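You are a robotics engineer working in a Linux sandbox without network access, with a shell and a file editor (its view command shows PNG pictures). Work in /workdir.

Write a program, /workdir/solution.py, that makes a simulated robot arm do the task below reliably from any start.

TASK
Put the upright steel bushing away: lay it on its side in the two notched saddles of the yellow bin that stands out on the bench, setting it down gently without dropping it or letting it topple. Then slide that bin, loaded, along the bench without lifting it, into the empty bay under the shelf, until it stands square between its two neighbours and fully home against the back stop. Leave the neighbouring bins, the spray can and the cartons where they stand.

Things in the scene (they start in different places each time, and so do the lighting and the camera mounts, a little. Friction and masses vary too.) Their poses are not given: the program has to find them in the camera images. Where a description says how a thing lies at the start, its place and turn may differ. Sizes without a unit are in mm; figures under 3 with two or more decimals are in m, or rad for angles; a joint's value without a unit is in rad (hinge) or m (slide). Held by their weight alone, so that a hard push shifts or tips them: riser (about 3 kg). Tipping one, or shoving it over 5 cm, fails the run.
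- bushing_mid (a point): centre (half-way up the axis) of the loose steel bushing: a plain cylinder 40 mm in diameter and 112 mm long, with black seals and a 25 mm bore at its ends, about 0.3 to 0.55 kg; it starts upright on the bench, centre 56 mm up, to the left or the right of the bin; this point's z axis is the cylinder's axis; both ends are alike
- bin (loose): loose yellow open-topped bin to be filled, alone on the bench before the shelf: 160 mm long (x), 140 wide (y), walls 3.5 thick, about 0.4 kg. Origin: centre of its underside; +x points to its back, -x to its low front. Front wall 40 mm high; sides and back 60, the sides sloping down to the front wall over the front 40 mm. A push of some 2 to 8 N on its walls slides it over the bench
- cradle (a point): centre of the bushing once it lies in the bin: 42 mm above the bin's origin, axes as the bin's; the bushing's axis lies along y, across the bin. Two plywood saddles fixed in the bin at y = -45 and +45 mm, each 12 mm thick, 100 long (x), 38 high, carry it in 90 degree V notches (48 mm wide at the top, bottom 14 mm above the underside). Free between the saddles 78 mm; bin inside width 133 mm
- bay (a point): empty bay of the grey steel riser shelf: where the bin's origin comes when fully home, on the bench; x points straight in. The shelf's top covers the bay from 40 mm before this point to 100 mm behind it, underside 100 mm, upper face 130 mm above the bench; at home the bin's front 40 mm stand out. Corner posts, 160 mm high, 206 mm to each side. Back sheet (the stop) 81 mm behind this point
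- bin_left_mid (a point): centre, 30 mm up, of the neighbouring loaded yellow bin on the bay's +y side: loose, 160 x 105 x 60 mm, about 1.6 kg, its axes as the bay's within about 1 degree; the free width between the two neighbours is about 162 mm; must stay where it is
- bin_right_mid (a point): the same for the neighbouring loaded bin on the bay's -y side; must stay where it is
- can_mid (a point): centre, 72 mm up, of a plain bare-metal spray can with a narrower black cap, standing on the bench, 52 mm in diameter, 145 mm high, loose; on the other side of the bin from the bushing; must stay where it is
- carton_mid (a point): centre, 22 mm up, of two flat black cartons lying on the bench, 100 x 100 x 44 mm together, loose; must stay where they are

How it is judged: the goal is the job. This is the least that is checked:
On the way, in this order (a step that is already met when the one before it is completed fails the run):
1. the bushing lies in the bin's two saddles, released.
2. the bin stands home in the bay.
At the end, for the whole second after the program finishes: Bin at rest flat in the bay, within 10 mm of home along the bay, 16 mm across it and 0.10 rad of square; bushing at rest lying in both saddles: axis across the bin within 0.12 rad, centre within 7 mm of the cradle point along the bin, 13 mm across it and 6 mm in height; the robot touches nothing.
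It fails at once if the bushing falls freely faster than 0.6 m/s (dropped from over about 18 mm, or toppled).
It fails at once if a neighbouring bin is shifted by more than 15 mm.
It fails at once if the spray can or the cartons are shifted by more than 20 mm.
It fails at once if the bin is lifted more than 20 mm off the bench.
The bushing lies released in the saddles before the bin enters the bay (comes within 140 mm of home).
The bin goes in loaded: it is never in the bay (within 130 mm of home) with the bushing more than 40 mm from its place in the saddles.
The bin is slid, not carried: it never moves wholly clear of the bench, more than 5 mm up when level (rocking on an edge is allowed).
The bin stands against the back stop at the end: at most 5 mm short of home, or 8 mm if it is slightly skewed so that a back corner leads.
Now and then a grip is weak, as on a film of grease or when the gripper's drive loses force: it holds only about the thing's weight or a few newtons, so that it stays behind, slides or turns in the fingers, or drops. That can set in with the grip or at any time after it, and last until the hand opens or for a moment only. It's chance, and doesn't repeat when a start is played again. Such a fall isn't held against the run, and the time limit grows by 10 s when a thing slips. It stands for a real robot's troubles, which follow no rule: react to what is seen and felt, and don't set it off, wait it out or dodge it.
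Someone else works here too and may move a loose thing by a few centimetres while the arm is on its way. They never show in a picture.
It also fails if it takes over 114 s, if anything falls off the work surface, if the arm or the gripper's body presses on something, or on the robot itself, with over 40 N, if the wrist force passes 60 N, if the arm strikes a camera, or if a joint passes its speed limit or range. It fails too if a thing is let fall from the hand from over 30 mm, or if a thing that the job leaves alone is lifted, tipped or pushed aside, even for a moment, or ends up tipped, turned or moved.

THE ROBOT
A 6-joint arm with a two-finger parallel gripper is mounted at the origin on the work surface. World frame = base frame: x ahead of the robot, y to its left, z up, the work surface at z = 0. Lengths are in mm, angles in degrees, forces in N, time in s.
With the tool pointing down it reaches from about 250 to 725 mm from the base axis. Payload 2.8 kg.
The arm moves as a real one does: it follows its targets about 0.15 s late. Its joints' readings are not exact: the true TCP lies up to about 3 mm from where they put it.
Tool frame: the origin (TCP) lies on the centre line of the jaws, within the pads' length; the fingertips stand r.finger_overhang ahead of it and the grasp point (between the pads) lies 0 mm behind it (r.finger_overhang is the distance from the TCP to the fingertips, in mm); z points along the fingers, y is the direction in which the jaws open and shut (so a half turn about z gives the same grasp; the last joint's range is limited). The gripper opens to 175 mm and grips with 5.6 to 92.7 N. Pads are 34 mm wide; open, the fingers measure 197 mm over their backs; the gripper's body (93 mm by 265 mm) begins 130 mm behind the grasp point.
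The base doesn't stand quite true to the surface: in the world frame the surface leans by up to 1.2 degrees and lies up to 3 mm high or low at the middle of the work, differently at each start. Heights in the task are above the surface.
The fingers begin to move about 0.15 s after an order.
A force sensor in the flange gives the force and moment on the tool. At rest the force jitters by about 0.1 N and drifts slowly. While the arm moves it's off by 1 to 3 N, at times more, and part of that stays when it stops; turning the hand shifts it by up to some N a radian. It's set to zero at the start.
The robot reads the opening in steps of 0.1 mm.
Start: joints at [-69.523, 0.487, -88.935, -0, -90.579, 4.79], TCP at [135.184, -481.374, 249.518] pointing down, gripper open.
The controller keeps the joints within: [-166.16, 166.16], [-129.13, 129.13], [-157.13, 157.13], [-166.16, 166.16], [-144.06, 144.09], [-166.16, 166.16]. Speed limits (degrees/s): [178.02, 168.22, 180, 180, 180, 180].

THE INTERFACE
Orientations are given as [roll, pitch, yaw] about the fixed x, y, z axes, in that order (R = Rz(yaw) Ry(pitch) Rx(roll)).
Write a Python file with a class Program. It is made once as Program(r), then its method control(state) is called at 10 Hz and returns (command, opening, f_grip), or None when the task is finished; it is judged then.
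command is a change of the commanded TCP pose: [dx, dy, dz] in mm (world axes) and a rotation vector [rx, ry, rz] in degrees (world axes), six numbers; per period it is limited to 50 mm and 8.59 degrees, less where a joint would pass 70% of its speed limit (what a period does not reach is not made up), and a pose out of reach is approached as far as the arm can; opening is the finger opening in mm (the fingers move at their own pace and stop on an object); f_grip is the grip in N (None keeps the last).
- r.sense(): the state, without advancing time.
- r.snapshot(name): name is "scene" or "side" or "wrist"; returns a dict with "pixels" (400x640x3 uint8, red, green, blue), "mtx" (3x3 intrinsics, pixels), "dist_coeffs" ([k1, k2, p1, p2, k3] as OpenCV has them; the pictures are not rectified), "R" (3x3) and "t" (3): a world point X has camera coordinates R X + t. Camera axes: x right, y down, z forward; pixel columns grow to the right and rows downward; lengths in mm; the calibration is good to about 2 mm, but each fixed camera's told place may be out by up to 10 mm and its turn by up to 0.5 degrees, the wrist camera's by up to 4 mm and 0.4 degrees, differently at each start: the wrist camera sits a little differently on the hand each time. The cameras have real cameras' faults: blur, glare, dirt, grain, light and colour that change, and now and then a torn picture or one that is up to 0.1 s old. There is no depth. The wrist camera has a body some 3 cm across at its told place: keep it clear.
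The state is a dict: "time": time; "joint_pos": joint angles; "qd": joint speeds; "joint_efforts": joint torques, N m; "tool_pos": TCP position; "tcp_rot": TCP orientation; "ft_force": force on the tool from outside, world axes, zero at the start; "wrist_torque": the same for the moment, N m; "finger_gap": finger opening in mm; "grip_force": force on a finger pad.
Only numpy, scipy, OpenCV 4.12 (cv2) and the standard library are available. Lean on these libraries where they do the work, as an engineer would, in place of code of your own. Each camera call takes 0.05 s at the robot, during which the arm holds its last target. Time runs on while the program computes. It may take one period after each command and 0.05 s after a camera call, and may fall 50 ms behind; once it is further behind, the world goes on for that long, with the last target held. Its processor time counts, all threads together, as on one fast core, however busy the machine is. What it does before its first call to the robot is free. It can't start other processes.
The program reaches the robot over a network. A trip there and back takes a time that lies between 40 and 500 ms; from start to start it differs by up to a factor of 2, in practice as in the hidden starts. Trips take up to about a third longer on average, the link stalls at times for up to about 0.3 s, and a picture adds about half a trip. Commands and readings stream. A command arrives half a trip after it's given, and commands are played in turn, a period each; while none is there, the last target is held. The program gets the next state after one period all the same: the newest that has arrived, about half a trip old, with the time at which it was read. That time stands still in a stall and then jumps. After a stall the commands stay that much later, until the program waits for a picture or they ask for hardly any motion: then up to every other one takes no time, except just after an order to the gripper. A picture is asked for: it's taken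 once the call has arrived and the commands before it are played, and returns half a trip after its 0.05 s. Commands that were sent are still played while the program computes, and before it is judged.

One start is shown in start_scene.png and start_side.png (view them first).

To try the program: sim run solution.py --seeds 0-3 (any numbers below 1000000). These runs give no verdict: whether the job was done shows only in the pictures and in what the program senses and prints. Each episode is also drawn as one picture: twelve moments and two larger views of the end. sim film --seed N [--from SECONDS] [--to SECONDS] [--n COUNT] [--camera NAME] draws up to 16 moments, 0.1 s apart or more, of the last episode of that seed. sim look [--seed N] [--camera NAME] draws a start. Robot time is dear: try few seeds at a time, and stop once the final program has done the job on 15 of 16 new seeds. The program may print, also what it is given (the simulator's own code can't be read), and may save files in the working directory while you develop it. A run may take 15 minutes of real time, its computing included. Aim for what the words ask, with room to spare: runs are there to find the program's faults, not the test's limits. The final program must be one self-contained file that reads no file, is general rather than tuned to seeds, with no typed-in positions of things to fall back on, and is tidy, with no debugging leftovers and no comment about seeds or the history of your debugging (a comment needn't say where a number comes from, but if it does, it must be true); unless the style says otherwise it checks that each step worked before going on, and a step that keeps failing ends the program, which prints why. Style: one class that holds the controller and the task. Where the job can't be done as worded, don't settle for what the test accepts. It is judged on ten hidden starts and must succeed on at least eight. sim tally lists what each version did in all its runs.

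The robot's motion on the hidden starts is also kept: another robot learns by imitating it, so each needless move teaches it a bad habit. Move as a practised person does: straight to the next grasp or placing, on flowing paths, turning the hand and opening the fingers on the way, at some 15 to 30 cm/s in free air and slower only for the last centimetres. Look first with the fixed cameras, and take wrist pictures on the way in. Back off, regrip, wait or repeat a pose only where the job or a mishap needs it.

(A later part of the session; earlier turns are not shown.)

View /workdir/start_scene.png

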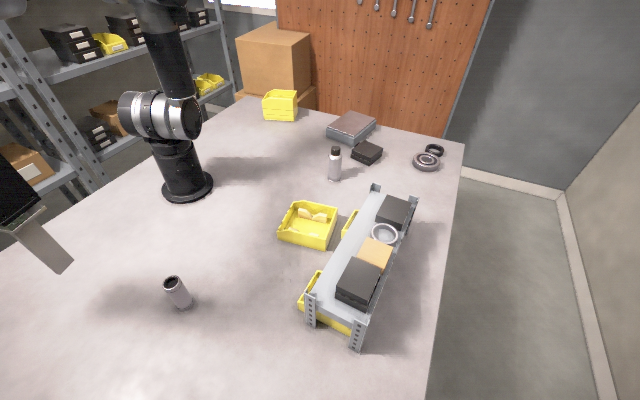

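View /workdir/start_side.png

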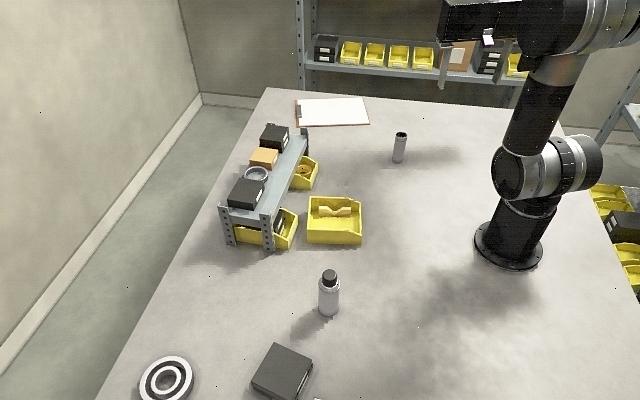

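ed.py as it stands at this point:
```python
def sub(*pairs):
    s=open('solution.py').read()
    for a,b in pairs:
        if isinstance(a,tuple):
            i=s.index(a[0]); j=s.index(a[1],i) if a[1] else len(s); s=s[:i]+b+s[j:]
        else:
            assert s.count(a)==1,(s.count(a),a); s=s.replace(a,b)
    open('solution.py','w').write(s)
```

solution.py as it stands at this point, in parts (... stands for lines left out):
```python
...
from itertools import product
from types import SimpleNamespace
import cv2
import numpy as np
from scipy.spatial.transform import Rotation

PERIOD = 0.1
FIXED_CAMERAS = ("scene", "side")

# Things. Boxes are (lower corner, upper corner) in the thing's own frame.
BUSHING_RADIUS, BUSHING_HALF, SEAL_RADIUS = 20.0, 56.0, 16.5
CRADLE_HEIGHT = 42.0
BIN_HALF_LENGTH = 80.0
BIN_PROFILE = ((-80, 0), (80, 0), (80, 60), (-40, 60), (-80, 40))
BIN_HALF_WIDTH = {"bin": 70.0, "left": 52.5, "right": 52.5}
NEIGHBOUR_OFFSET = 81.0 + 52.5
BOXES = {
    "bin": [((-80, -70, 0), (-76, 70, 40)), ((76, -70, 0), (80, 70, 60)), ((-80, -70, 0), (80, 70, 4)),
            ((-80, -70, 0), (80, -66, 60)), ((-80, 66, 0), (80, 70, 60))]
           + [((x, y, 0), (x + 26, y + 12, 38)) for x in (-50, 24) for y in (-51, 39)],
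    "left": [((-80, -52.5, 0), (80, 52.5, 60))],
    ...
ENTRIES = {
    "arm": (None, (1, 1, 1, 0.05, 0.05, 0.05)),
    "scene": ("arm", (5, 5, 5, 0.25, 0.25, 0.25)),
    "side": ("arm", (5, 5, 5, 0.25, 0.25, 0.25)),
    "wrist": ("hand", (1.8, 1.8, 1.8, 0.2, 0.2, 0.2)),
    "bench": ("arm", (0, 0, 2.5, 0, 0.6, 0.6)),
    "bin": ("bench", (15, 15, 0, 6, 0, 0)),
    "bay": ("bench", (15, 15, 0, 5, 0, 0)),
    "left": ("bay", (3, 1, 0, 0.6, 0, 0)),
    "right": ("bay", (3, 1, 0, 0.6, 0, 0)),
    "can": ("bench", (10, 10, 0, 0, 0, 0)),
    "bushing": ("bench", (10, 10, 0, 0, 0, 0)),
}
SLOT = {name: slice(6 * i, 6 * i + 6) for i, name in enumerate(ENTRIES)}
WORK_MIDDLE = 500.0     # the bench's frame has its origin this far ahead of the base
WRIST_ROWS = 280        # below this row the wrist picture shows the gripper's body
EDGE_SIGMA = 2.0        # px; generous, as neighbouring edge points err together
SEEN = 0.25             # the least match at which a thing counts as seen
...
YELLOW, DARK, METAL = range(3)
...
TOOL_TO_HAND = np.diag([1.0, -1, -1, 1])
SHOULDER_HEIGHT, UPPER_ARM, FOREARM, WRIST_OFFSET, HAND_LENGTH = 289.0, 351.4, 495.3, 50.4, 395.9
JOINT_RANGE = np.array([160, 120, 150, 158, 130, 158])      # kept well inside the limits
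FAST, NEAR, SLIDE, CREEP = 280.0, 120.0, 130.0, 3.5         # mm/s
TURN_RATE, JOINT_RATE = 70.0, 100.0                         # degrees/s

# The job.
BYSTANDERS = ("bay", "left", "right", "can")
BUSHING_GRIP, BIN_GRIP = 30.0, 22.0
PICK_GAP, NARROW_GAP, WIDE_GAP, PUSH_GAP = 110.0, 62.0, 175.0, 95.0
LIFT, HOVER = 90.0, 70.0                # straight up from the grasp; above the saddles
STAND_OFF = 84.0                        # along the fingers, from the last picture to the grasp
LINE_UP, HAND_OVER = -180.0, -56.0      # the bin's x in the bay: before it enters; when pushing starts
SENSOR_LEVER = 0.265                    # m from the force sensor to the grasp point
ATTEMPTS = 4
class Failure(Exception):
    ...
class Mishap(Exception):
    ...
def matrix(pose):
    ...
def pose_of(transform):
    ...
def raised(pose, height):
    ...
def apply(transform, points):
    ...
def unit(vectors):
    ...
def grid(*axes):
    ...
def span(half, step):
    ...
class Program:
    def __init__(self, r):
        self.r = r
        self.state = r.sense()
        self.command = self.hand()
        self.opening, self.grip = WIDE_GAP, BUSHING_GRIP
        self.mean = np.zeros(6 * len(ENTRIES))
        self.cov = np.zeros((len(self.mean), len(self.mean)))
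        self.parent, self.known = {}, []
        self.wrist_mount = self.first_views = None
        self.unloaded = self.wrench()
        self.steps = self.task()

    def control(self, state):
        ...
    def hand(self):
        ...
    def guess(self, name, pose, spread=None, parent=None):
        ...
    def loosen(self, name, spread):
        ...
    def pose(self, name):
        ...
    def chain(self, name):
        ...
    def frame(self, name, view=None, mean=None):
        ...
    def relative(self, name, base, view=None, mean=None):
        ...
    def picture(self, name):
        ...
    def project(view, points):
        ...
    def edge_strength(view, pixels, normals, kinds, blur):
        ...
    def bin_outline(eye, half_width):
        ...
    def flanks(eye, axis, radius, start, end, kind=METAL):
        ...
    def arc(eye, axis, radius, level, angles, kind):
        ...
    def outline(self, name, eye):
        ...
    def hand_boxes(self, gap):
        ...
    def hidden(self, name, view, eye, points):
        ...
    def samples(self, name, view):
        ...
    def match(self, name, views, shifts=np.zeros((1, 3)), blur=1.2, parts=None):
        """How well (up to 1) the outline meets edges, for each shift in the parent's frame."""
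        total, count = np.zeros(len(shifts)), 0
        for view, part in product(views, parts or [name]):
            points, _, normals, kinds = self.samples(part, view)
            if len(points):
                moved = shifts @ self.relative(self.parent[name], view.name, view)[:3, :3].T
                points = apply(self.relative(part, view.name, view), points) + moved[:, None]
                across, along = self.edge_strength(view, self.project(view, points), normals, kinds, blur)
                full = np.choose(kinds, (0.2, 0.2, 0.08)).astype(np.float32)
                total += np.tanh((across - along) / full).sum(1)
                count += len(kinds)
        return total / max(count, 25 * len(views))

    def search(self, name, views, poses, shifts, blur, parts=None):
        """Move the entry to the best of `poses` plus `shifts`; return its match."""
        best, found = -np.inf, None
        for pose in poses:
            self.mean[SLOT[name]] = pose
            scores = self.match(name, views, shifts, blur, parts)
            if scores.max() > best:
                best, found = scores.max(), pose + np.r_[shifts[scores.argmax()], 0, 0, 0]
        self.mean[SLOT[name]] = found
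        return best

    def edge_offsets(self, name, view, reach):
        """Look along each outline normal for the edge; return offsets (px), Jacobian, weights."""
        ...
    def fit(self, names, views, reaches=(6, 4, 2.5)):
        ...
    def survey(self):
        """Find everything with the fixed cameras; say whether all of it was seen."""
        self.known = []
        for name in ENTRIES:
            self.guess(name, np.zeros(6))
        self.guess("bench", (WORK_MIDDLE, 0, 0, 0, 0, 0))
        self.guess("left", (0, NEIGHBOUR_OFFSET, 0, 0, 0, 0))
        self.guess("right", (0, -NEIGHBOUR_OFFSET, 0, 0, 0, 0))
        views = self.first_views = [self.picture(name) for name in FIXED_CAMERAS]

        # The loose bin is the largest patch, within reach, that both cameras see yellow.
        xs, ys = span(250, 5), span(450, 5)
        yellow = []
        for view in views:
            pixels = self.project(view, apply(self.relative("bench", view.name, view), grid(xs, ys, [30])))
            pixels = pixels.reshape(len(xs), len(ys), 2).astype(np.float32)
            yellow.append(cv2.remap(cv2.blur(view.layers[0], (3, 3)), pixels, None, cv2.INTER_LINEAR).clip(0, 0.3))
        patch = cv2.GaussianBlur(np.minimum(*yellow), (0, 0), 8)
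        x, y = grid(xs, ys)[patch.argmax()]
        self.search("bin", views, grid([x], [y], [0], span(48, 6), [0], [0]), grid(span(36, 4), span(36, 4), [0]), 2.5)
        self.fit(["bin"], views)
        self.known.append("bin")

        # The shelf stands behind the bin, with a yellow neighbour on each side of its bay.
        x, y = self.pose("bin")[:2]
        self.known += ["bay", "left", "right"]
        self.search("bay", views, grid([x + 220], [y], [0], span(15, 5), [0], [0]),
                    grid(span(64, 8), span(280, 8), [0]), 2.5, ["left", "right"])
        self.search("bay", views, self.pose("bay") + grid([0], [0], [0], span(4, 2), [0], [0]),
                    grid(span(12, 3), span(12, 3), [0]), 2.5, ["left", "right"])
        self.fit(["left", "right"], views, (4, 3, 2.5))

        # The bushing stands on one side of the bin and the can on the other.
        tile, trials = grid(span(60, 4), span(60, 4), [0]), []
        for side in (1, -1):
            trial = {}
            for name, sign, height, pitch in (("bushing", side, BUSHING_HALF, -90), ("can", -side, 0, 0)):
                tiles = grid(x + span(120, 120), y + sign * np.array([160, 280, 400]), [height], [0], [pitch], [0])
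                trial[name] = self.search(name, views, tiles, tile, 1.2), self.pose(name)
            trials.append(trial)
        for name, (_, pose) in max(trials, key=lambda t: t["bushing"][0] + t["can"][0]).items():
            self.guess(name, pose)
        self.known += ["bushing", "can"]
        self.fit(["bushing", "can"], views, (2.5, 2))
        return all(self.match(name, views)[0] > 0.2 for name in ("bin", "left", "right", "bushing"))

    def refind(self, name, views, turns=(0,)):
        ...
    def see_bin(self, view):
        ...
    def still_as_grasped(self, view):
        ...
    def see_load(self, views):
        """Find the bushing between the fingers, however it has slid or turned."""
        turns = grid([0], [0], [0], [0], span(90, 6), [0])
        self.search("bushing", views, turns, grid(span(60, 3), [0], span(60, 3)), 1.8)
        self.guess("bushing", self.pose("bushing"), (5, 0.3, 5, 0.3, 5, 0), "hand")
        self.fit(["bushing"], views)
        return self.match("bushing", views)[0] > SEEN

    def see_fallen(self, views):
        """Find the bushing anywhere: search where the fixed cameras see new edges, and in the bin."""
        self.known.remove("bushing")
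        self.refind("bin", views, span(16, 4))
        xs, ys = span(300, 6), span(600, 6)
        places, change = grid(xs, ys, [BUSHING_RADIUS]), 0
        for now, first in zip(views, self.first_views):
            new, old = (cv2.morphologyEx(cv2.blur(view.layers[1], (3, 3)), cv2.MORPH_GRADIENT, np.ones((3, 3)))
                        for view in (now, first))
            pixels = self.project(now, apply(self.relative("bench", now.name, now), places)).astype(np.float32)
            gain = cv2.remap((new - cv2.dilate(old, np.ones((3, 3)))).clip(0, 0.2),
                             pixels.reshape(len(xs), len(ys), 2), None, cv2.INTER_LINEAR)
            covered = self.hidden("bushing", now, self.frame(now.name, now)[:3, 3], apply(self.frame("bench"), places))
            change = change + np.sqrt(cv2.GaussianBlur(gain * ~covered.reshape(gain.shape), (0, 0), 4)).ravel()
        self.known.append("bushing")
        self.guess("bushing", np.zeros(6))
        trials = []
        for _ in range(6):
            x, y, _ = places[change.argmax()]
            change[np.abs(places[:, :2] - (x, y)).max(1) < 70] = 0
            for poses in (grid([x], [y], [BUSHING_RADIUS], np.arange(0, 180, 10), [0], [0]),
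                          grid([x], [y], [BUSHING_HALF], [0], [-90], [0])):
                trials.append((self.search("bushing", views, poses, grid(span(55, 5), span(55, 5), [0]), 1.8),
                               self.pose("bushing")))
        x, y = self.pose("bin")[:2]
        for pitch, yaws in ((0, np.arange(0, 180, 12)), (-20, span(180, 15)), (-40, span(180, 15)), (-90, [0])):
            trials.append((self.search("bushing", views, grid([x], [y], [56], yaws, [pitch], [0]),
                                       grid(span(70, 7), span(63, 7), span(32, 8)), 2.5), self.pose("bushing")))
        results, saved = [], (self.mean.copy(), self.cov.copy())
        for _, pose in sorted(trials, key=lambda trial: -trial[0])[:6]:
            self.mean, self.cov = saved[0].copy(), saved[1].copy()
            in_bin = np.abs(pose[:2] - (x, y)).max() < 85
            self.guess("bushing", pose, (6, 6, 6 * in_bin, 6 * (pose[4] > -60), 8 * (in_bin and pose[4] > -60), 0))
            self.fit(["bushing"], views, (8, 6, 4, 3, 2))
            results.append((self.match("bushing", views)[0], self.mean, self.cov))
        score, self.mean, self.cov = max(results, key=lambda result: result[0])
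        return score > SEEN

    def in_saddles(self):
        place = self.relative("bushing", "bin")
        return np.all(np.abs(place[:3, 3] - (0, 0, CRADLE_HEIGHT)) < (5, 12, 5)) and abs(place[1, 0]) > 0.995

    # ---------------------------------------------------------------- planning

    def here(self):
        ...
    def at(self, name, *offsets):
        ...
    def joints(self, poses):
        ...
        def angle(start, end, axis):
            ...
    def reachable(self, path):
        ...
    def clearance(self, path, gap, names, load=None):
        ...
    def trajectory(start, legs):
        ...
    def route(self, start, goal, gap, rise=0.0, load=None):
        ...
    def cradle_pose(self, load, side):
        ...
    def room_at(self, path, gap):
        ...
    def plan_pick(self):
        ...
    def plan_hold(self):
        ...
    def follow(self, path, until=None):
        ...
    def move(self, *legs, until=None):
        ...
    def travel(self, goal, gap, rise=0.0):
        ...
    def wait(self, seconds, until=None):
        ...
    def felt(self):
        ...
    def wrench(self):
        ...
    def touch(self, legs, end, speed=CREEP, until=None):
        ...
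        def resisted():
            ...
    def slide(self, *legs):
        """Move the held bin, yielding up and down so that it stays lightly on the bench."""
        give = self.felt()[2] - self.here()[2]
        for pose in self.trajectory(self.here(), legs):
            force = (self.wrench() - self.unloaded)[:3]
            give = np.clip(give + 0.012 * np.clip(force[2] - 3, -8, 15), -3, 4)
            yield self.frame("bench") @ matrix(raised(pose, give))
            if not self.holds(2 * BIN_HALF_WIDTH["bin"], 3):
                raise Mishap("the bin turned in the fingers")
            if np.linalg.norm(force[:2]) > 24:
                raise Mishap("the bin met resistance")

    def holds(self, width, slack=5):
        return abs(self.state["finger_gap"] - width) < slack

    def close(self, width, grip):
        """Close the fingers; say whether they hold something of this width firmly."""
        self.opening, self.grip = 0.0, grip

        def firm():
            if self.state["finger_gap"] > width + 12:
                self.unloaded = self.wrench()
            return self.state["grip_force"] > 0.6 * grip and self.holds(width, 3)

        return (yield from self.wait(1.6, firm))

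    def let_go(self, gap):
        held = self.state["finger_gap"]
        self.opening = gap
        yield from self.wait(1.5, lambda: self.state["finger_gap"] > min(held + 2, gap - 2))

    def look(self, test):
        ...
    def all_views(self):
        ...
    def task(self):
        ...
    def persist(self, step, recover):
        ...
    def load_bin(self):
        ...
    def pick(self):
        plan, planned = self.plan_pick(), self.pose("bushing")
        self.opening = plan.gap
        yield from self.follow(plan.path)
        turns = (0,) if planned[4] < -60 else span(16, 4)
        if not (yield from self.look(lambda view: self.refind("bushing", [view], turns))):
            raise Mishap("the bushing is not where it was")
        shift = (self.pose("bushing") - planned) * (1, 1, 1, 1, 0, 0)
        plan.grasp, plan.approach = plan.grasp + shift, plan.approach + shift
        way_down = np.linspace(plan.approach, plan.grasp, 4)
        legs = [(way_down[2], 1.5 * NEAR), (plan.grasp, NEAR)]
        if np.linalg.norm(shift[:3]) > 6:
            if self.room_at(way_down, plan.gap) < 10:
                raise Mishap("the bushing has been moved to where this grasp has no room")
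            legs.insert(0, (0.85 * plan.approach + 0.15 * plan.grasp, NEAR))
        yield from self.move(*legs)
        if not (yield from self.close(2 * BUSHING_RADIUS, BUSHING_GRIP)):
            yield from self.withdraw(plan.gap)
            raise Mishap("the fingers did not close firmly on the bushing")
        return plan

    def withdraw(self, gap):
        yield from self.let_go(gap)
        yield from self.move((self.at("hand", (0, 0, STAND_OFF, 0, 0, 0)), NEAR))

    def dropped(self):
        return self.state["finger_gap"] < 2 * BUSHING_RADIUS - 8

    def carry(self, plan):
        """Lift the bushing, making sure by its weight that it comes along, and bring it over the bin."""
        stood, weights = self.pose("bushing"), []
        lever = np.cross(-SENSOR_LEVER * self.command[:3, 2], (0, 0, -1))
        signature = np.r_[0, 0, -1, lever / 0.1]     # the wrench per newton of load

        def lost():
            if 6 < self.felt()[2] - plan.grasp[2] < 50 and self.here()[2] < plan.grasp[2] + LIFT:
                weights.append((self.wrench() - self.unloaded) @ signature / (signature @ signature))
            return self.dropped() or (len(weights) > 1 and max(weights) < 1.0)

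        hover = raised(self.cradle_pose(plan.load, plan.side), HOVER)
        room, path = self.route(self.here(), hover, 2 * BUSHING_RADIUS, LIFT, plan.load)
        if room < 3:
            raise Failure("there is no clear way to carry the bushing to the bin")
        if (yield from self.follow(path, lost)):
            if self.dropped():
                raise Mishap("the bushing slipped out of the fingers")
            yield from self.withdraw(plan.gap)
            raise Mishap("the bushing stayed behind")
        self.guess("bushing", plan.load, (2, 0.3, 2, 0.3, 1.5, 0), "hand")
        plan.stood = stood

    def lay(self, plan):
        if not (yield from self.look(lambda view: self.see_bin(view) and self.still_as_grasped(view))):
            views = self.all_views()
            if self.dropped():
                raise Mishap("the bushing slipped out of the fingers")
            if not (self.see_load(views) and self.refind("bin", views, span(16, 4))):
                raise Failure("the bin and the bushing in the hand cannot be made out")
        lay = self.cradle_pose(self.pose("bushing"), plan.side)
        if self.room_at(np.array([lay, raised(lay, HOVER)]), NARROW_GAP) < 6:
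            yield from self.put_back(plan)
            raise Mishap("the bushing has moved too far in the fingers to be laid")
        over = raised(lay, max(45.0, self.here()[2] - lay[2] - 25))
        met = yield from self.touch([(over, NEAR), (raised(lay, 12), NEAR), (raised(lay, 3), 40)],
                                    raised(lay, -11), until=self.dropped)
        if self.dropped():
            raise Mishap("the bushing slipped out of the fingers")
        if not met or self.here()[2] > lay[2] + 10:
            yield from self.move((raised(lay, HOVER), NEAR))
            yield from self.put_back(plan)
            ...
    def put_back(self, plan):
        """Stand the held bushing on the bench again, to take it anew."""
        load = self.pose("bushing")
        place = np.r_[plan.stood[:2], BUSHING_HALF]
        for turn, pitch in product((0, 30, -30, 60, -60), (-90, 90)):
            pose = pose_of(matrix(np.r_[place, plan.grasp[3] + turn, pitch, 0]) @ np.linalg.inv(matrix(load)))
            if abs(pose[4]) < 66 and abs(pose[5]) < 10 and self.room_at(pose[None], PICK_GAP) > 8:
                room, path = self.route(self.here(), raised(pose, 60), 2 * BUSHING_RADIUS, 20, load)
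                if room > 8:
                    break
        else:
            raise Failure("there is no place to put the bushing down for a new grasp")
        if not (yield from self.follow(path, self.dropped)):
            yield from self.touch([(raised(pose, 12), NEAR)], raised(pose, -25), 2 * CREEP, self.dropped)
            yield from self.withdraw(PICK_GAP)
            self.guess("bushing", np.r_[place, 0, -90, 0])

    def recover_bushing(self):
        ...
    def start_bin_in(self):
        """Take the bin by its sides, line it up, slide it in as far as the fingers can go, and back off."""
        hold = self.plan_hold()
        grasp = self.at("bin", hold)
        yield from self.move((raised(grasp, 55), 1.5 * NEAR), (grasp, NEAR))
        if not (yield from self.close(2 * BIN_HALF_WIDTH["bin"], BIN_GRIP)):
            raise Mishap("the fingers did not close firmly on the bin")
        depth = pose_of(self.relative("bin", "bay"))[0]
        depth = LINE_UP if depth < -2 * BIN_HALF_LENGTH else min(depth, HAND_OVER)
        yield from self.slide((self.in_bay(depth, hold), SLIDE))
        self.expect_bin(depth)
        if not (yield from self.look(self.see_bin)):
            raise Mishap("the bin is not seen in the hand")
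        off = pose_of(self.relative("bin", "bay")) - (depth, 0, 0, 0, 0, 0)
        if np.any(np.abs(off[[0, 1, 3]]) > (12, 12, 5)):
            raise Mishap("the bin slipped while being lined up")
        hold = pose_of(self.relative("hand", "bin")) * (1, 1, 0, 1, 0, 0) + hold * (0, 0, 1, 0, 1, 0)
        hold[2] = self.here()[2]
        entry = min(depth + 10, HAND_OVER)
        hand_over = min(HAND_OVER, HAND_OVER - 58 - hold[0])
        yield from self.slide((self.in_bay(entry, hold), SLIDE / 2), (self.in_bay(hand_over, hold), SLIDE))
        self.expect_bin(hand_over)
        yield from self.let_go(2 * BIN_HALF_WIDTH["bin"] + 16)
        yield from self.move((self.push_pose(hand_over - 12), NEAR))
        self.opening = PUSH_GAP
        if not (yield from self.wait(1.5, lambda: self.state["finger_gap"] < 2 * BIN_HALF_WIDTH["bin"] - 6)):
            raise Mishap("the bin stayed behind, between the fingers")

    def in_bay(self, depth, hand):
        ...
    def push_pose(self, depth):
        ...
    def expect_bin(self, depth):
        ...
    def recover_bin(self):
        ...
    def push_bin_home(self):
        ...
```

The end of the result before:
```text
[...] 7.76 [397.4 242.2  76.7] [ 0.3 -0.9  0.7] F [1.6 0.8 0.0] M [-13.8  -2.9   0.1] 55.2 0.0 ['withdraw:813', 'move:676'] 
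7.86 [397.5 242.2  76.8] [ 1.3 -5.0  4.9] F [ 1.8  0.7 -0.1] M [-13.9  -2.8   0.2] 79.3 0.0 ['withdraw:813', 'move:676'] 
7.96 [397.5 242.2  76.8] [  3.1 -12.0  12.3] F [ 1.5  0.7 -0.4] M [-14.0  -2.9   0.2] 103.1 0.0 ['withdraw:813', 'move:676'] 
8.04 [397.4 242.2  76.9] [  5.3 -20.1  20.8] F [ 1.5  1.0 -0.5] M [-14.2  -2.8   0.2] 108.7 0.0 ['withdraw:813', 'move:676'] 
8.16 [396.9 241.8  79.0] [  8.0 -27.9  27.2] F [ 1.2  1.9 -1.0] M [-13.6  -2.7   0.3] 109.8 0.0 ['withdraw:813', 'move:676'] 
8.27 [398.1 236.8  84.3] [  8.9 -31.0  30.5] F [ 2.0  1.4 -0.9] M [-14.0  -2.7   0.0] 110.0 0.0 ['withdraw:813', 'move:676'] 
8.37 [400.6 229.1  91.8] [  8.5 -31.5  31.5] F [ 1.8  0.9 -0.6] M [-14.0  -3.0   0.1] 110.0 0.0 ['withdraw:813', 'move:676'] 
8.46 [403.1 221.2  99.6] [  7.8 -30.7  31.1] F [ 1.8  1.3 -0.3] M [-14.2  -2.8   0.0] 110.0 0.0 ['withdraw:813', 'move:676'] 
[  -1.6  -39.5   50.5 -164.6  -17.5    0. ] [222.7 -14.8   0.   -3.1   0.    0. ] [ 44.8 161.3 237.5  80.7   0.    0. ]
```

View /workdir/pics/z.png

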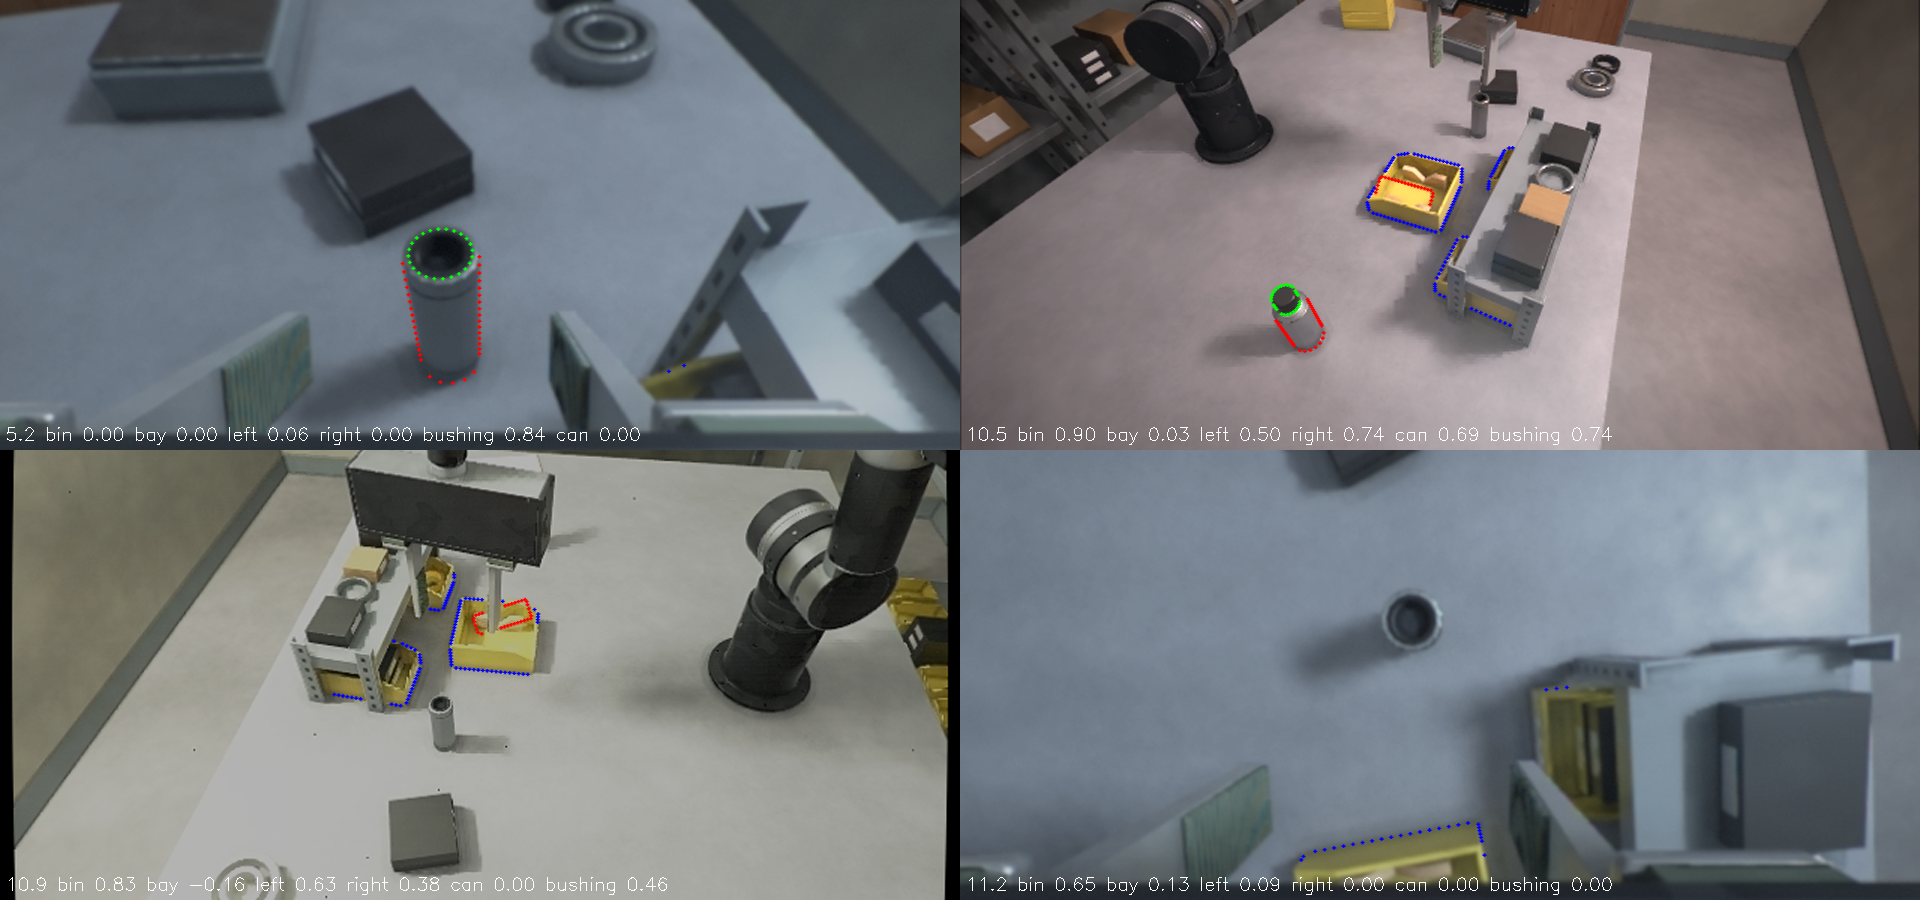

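```bash
cd /workdir; python3 - <<'E'
from ed import sub
sub(
(("        if not (yield from self.close(2 * BUSHING_RADIUS","    def withdraw"),'''        return plan

'''),
(("    def carry(","    def lay("),'''    def carry(self, plan):
        """Grip the bushing and bring it over the bin; if it stays behind, go back down and grip anew."""
        plan.stood, grasp = self.pose("bushing"), self.here()
        hover = raised(self.cradle_pose(plan.load, plan.side), HOVER)
        room, path = self.route(grasp, hover, 2 * BUSHING_RADIUS, LIFT, plan.load)
        if room < 3:
            raise Failure("there is no clear way to carry the bushing to the bin")
        lever = np.cross(-SENSOR_LEVER * self.command[:3, 2], (0, 0, -1))
        per_newton = np.r_[0, 0, -1, lever / 0.1]
        weights = []

        def slipping():
            if 6 < self.felt()[2] - grasp[2] < 50 and self.here()[2] < grasp[2] + LIFT - 10:
                weights.append((self.wrench() - self.unloaded) @ per_newton / (per_newton @ per_newton))
            return self.dropped() or (len(weights) > 1 and max(weights) < 1.0)

        for _ in range(ATTEMPTS):
            weights.clear()
            if (yield from self.close(2 * BUSHING_RADIUS, BUSHING_GRIP)):
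                if not (yield from self.follow(path, slipping)):
                    self.guess("bushing", plan.load, (2, 0.3, 2, 0.3, 1.5, 0), "hand")
                    return
                yield from self.wait(0.6, self.dropped)
                if self.dropped():
                    raise Mishap("the bushing slipped out of the fingers")
                # It may hang in the fingers after all: held lightly, it slides back as it lands.
                self.grip = LIGHT_GRIP
                yield from self.move((grasp, 50))
            elif not self.holds(2 * BUSHING_RADIUS):
                break
            print(f"{self.state['time']:.1f} s: the grip on the bushing is weak; gripping again")
            yield from self.wait(0.3)
            yield from self.let_go(NARROW_GAP)
        yield from self.withdraw(plan.gap)
        raise Mishap("the fingers did not get a hold of the bushing")

'''),
("BUSHING_GRIP, BIN_GRIP = 30.0, 22.0","BUSHING_GRIP, BIN_GRIP, LIGHT_GRIP = 30.0, 22.0, 12.0"),
(("        def firm():","    def let_go"),'''        def stopped():
            if self.state["finger_gap"] > width + 2:
                self.unloaded = self.wrench()
            return self.state["finger_gap"] < width - 8 or (self.holds(width, 2) and self.state["grip_force"] > 1)

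        def firm():
            return self.holds(width, 2) and self.state["grip_force"] > 0.7 * grip

        yield from self.wait(1.8, stopped)
        return firm() or (yield from self.wait(0.3, firm))

'''),
('''        if not (yield from self.wait(1.5, lambda: self.state["finger_gap"] < 2 * BIN_HALF_WIDTH["bin"] - 6)):
''','''        yield from self.wait(1.5, lambda: self.state["finger_gap"] < BIN_WIDTH - 6 or self.state["grip_force"] > 5)
        if self.state["finger_gap"] > BIN_WIDTH - 6:
'''),
('self.holds(2 * BIN_HALF_WIDTH["bin"], 3)','self.holds(BIN_WIDTH, 2)'),
('self.close(2 * BIN_HALF_WIDTH["bin"],','self.close(BIN_WIDTH,'),
('self.let_go(2 * BIN_HALF_WIDTH["bin"] + 16)','self.let_go(BIN_WIDTH + 16)'),
('BIN_HALF_LENGTH = 80.0','BIN_HALF_LENGTH, BIN_WIDTH = 80.0, 140.0'),
('{"bin": 70.0,','{"bin": BIN_WIDTH / 2,'),
("(12, 12, 5)","(12, 10, 2.5)"),
('''        return total / max(count, 25 * len(views))
''','''        return total / max(count, 25 * len(views))

    def yellowness(self, views, shifts):
        """How yellow (0 to 1) the pictures are along the axis of the shifted bushing."""
        axis, shares = grid(span(48, 12), [0], [0]), []
        for view in views:
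            points = apply(self.frame("bushing", view), axis)
            camera = self.frame(view.name, view)
            points = points[~self.hidden("bushing", view, camera[:3, 3], points)]
            if len(points):
                points = apply(np.linalg.inv(camera), points + (shifts @ self.frame("bench")[:3, :3].T)[:, None])
                shares.append(cv2.remap(view.layers[0], self.project(view, points).astype(np.float32),
                                        None, cv2.INTER_LINEAR))
        return np.clip(np.hstack(shares) / 0.25 - 0.4, 0, 1).mean(1) if shares else 1.0
'''),
('''            scores = self.match(name, views, shifts, blur, parts)
''','''            scores = self.match(name, views, shifts, blur, parts)
            if bare:
                scores -= 0.6 * self.yellowness(views, shifts)
'''),
('''blur, parts=None):
        """Move the entry to the best of `poses` plus `shifts`; return its match."""''','''blur, parts=None, bare=False):
        """Move the entry to the best of `poses` plus `shifts`; a `bare` one must not look yellow."""'''),
(("    def see_fallen","    def in_saddles"),'''    def changed_places(self, views, count):
        """The places on the bench where the fixed cameras see most edges that were not there at first."""
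        xs, ys = span(300, 6), span(600, 6)
        places, change, kernel = grid(xs, ys, [BUSHING_RADIUS]), 0, np.ones((3, 3))
        for now, first in zip(views, self.first_views):
            new, old = (cv2.morphologyEx(cv2.blur(view.layers[1], (3, 3)), cv2.MORPH_GRADIENT, kernel)
                        for view in (now, first))
            pixels = self.project(now, apply(self.relative("bench", now.name, now), places)).astype(np.float32)
            gain = cv2.remap((new - cv2.dilate(old, kernel)).clip(0, 0.2),
                             pixels.reshape(len(xs), len(ys), 2), None, cv2.INTER_LINEAR)
            covered = self.hidden("bushing", now, self.frame(now.name, now)[:3, 3], apply(self.frame("bench"), places))
            change = change + np.sqrt(cv2.GaussianBlur(gain * ~covered.reshape(gain.shape), (0, 0), 4)).ravel()
        for _ in range(count):
            place = places[change.argmax(), :2]
            change[np.abs(places[:, :2] - place).max(1) < 70] = 0
            yield place

    def see_fallen(self, views):
        """Find the bushing, standing or lying: where it last stood, where the bench has changed, or in the bin."""
        self.guess("bushing", (0, 0, -1000, 0, 0, 0))       # out of the way of the bin's outline
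        self.refind("bin", views, span(16, 4))
        trials = []

        def attempt(poses, shifts, blur, spread):
            trials.append((self.search("bushing", views, poses, shifts, blur, bare=True), self.pose("bushing"), spread))

        shifts = grid(span(55, 5), span(55, 5), [0])
        for x, y in [self.stood, *self.changed_places(views, 5)]:
            attempt(grid([x], [y], [BUSHING_RADIUS], np.arange(0, 180, 10), [0], [0]), shifts, 1.8, (6, 6, 0, 6, 0, 0))
            attempt(grid([x], [y], [BUSHING_HALF], [0], [-90], [0]), shifts, 1.8, (6, 6, 0, 0, 0, 0))
        x, y = self.pose("bin")[:2]
        shifts = grid(span(70, 7), span(63, 7), span(32, 8))
        attempt(grid([x], [y], [56], [0], [-90], [0]), shifts, 2.5, (6, 6, 4, 0, 0, 0))
        for pitch, yaws in ((0, np.arange(0, 180, 12)), (-20, span(180, 15)), (-40, span(180, 15))):
            attempt(grid([x], [y], [56], yaws, [pitch], [0]), shifts, 2.5, (6, 6, 6, 6, 8, 0))
        results, mean, cov = [], self.mean, self.cov
        for _, pose, spread in sorted(trials, key=lambda trial: -trial[0])[:6]:
            self.mean, self.cov = mean.copy(), cov.copy()
            self.guess("bushing", pose, spread)
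            self.fit(["bushing"], views, (8, 6, 4, 3, 2))
            score = self.search("bushing", views, [self.pose("bushing")], np.zeros((1, 3)), 1.2, bare=True)
            results.append((score, self.mean, self.cov))
        score, self.mean, self.cov = max(results, key=lambda result: result[0])
        return score > 1.5 * SEEN

'''),
('plan.stood, grasp = self.pose("bushing"), self.here()','grasp = self.here()'),
("np.r_[plan.stood[:2], BUSHING_HALF]","np.r_[self.stood, BUSHING_HALF]"),
("self.wrist_mount = self.first_views = None","self.wrist_mount = self.first_views = self.stood = None"),
('''        self.fit(["bushing", "can"], views, (2.5, 2))
''','''        self.fit(["bushing", "can"], views, (2.5, 2))
        self.stood = self.pose("bushing")[:2]
'''),
)
E
source inj.sh; inj 7 drop 15; cp d/run_7.pkl d/run_dropA.pkl; inj 12 slid 24; inj 8 drop 20;  cp d/run_8.pkl d/run_dropB.pkl; inj 3 drop 27; cp d/run_3.pkl d/run_dropC.pkl
```

```text
== drop 15
seed 7: ran (40.24 s, 5.31 s of it while the program computed)
  peaks (forces smoothed over 0.04 s; joint_speed as a share of its limit): {'wrist_N': 17.57, 'joint_speed': 0.53}
  printed:
      look 5.2 True bin 0.00 bushing 0.85 bin [-215.1   -1.7    4.7] bu bench [ 63.4 245.2  56.    0.  -90. ]
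    8.6 s: the bushing slipped out of the fingers; trying again
      look 16.8 True bin 0.00 bushing 0.57 bin [-215.1   -2.3    4.9] bu bench [ 25.5 170.2  20.   79.1   0. ]
      look 20.8 False bin 0.87 bushing 0.24 bin [-214.2   -3.     4.7] bu hand [-0.  -0.  -1.1 -0.  20. ]
      look 21.2 False bin 0.87 bushing 0.25 bin [-214.    -3.1    4.7] bu hand [-0.1 -0.  -1.2 -0.  20.1]
      touch True 3.2 past brink t=25.4
      look 28.9 True bin 0.91 bushing 0.70 bin [-213.4   -3.6    3.3] bu bin [-0.1  0.7 42.  90.   0. ]
      look 31.8 True bin 0.89 bushing 0.72 bin [-181.4    0.3   -0.2] bu bin [-0.2  0.5 41.9 90.   0. ]
      touch True 3.8 past brink t=37.9
    Done: the loaded bin stands home in its bay.
seed 7 drawn, picture: /workdir/pics/film_37_7.png
== slid 24
seed 12: stopped at 10.75 s: the force at the wrist passed 60 N (10.75 s, 0.62 s of it while the program computed)
  peaks (forces smoothed over 0.04 s; joint_speed as a share of its limit): {'wrist_N': 60.21, 'joint_speed': 0.4}
  printed:
      look 4.8 True bin 0.00 bushing 0.67 bin [-217.5  -93.4    2.5] bu bench [-100.9  239.2   56.     0.   -90. ]
    8.4 s: the grip on the bushing is weak; gripping again
seed 12 drawn, picture: /workdir/pics/film_38_12.png
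== drop 20
seed 8: ran (40.2 s, 5.88 s of it while the program computed)
  peaks (forces smoothed over 0.04 s; joint_speed as a share of its limit): {'wrist_N': 8.85, 'joint_speed': 0.54}; upsets: ['bushing was moved 16 mm at 3.3 s']
  printed:
      look 4.0 True bin 0.00 bushing 0.88 bin [-219.7 -137.    -5. ] bu bench [ -18.8 -402.4   56.     0.   -90. ]
    7.9 s: the bushing slipped out of the fingers; trying again
      look 16.9 True bin 0.00 bushing 0.86 bin [-220.  -136.4   -5.1] bu bench [ -62.7 -318.8   20.    50.3    0. ]
      look 21.1 False bin 0.93 bushing 0.37 bin [-218.9 -136.8   -5.1] bu hand [-0.4  0.  -1.   0.  -0.1]
      look 21.5 False bin 0.93 bushing 0.40 bin [-218.8 -136.9   -5.1] bu hand [-0.4  0.  -1.1  0.  -0. ]
      touch True 1.4 past brink t=25.0
      look 28.2 True bin 0.89 bushing 0.70 bin [-218.9 -135.9   -5.4] bu bin [ 0.  -1.3 42.  90.  -0. ]
      look 31.8 True bin 0.89 bushing 0.85 bin [-180.7   -0.3   -0.2] bu bin [ 0.  -1.6 42.  90.   0. ]
      touch True 4.2 past brink t=37.9
    Done: the loaded bin stands home in its bay.
seed 8 drawn, picture: /workdir/pics/film_39_8.png
== drop 27
seed 3: ran (43.37 s, 5.79 s of it while the program computed)
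  peaks (forces smoothed over 0.04 s; joint_speed as a share of its limit): {'wrist_N': 15.45, 'joint_speed': 0.44}; upsets: ['bushing was moved 25 mm at 4.0 s']
  printed:
      look 5.2 True bin 0.00 bushing 0.82 bin [-186.3   51.9   11.8] bu bench [-128.6  357.5   56.     0.   -90. ]
    10.0 s: the bushing slipped out of the fingers; trying again
      look 19.6 True bin 0.00 bushing 0.71 bin [-172.1   -5.6   21.2] bu bench [-24.4 164.1  20.   96.9   0. ]
      look 23.9 False bin 0.90 bushing 0.33 bin [-172.4   -7.2   21.6] bu hand [ 0.7  0.  -1.   0.   0.1]
      look 24.4 False bin 0.90 bushing 0.35 bin [-172.6   -7.6   21.8] bu hand [ 0.7  0.  -1.1  0.   0.1]
      touch True 2.1 past brink t=28.4
      look 31.9 True bin 0.92 bushing 0.86 bin [-172.8   -7.2   21.8] bu bin [-0.1  0.6 42.  90.   0. ]
      look 34.9 True bin 0.89 bushing 0.79 bin [-179.6    0.5    0.3] bu bin [-0.2  0.6 42.  89.9  0. ]
      touch True 3.4 past brink t=41.0
    Done: the loaded bin stands home in its bay.
seed 3 drawn, picture: /workdir/pics/film_40_3.png
```

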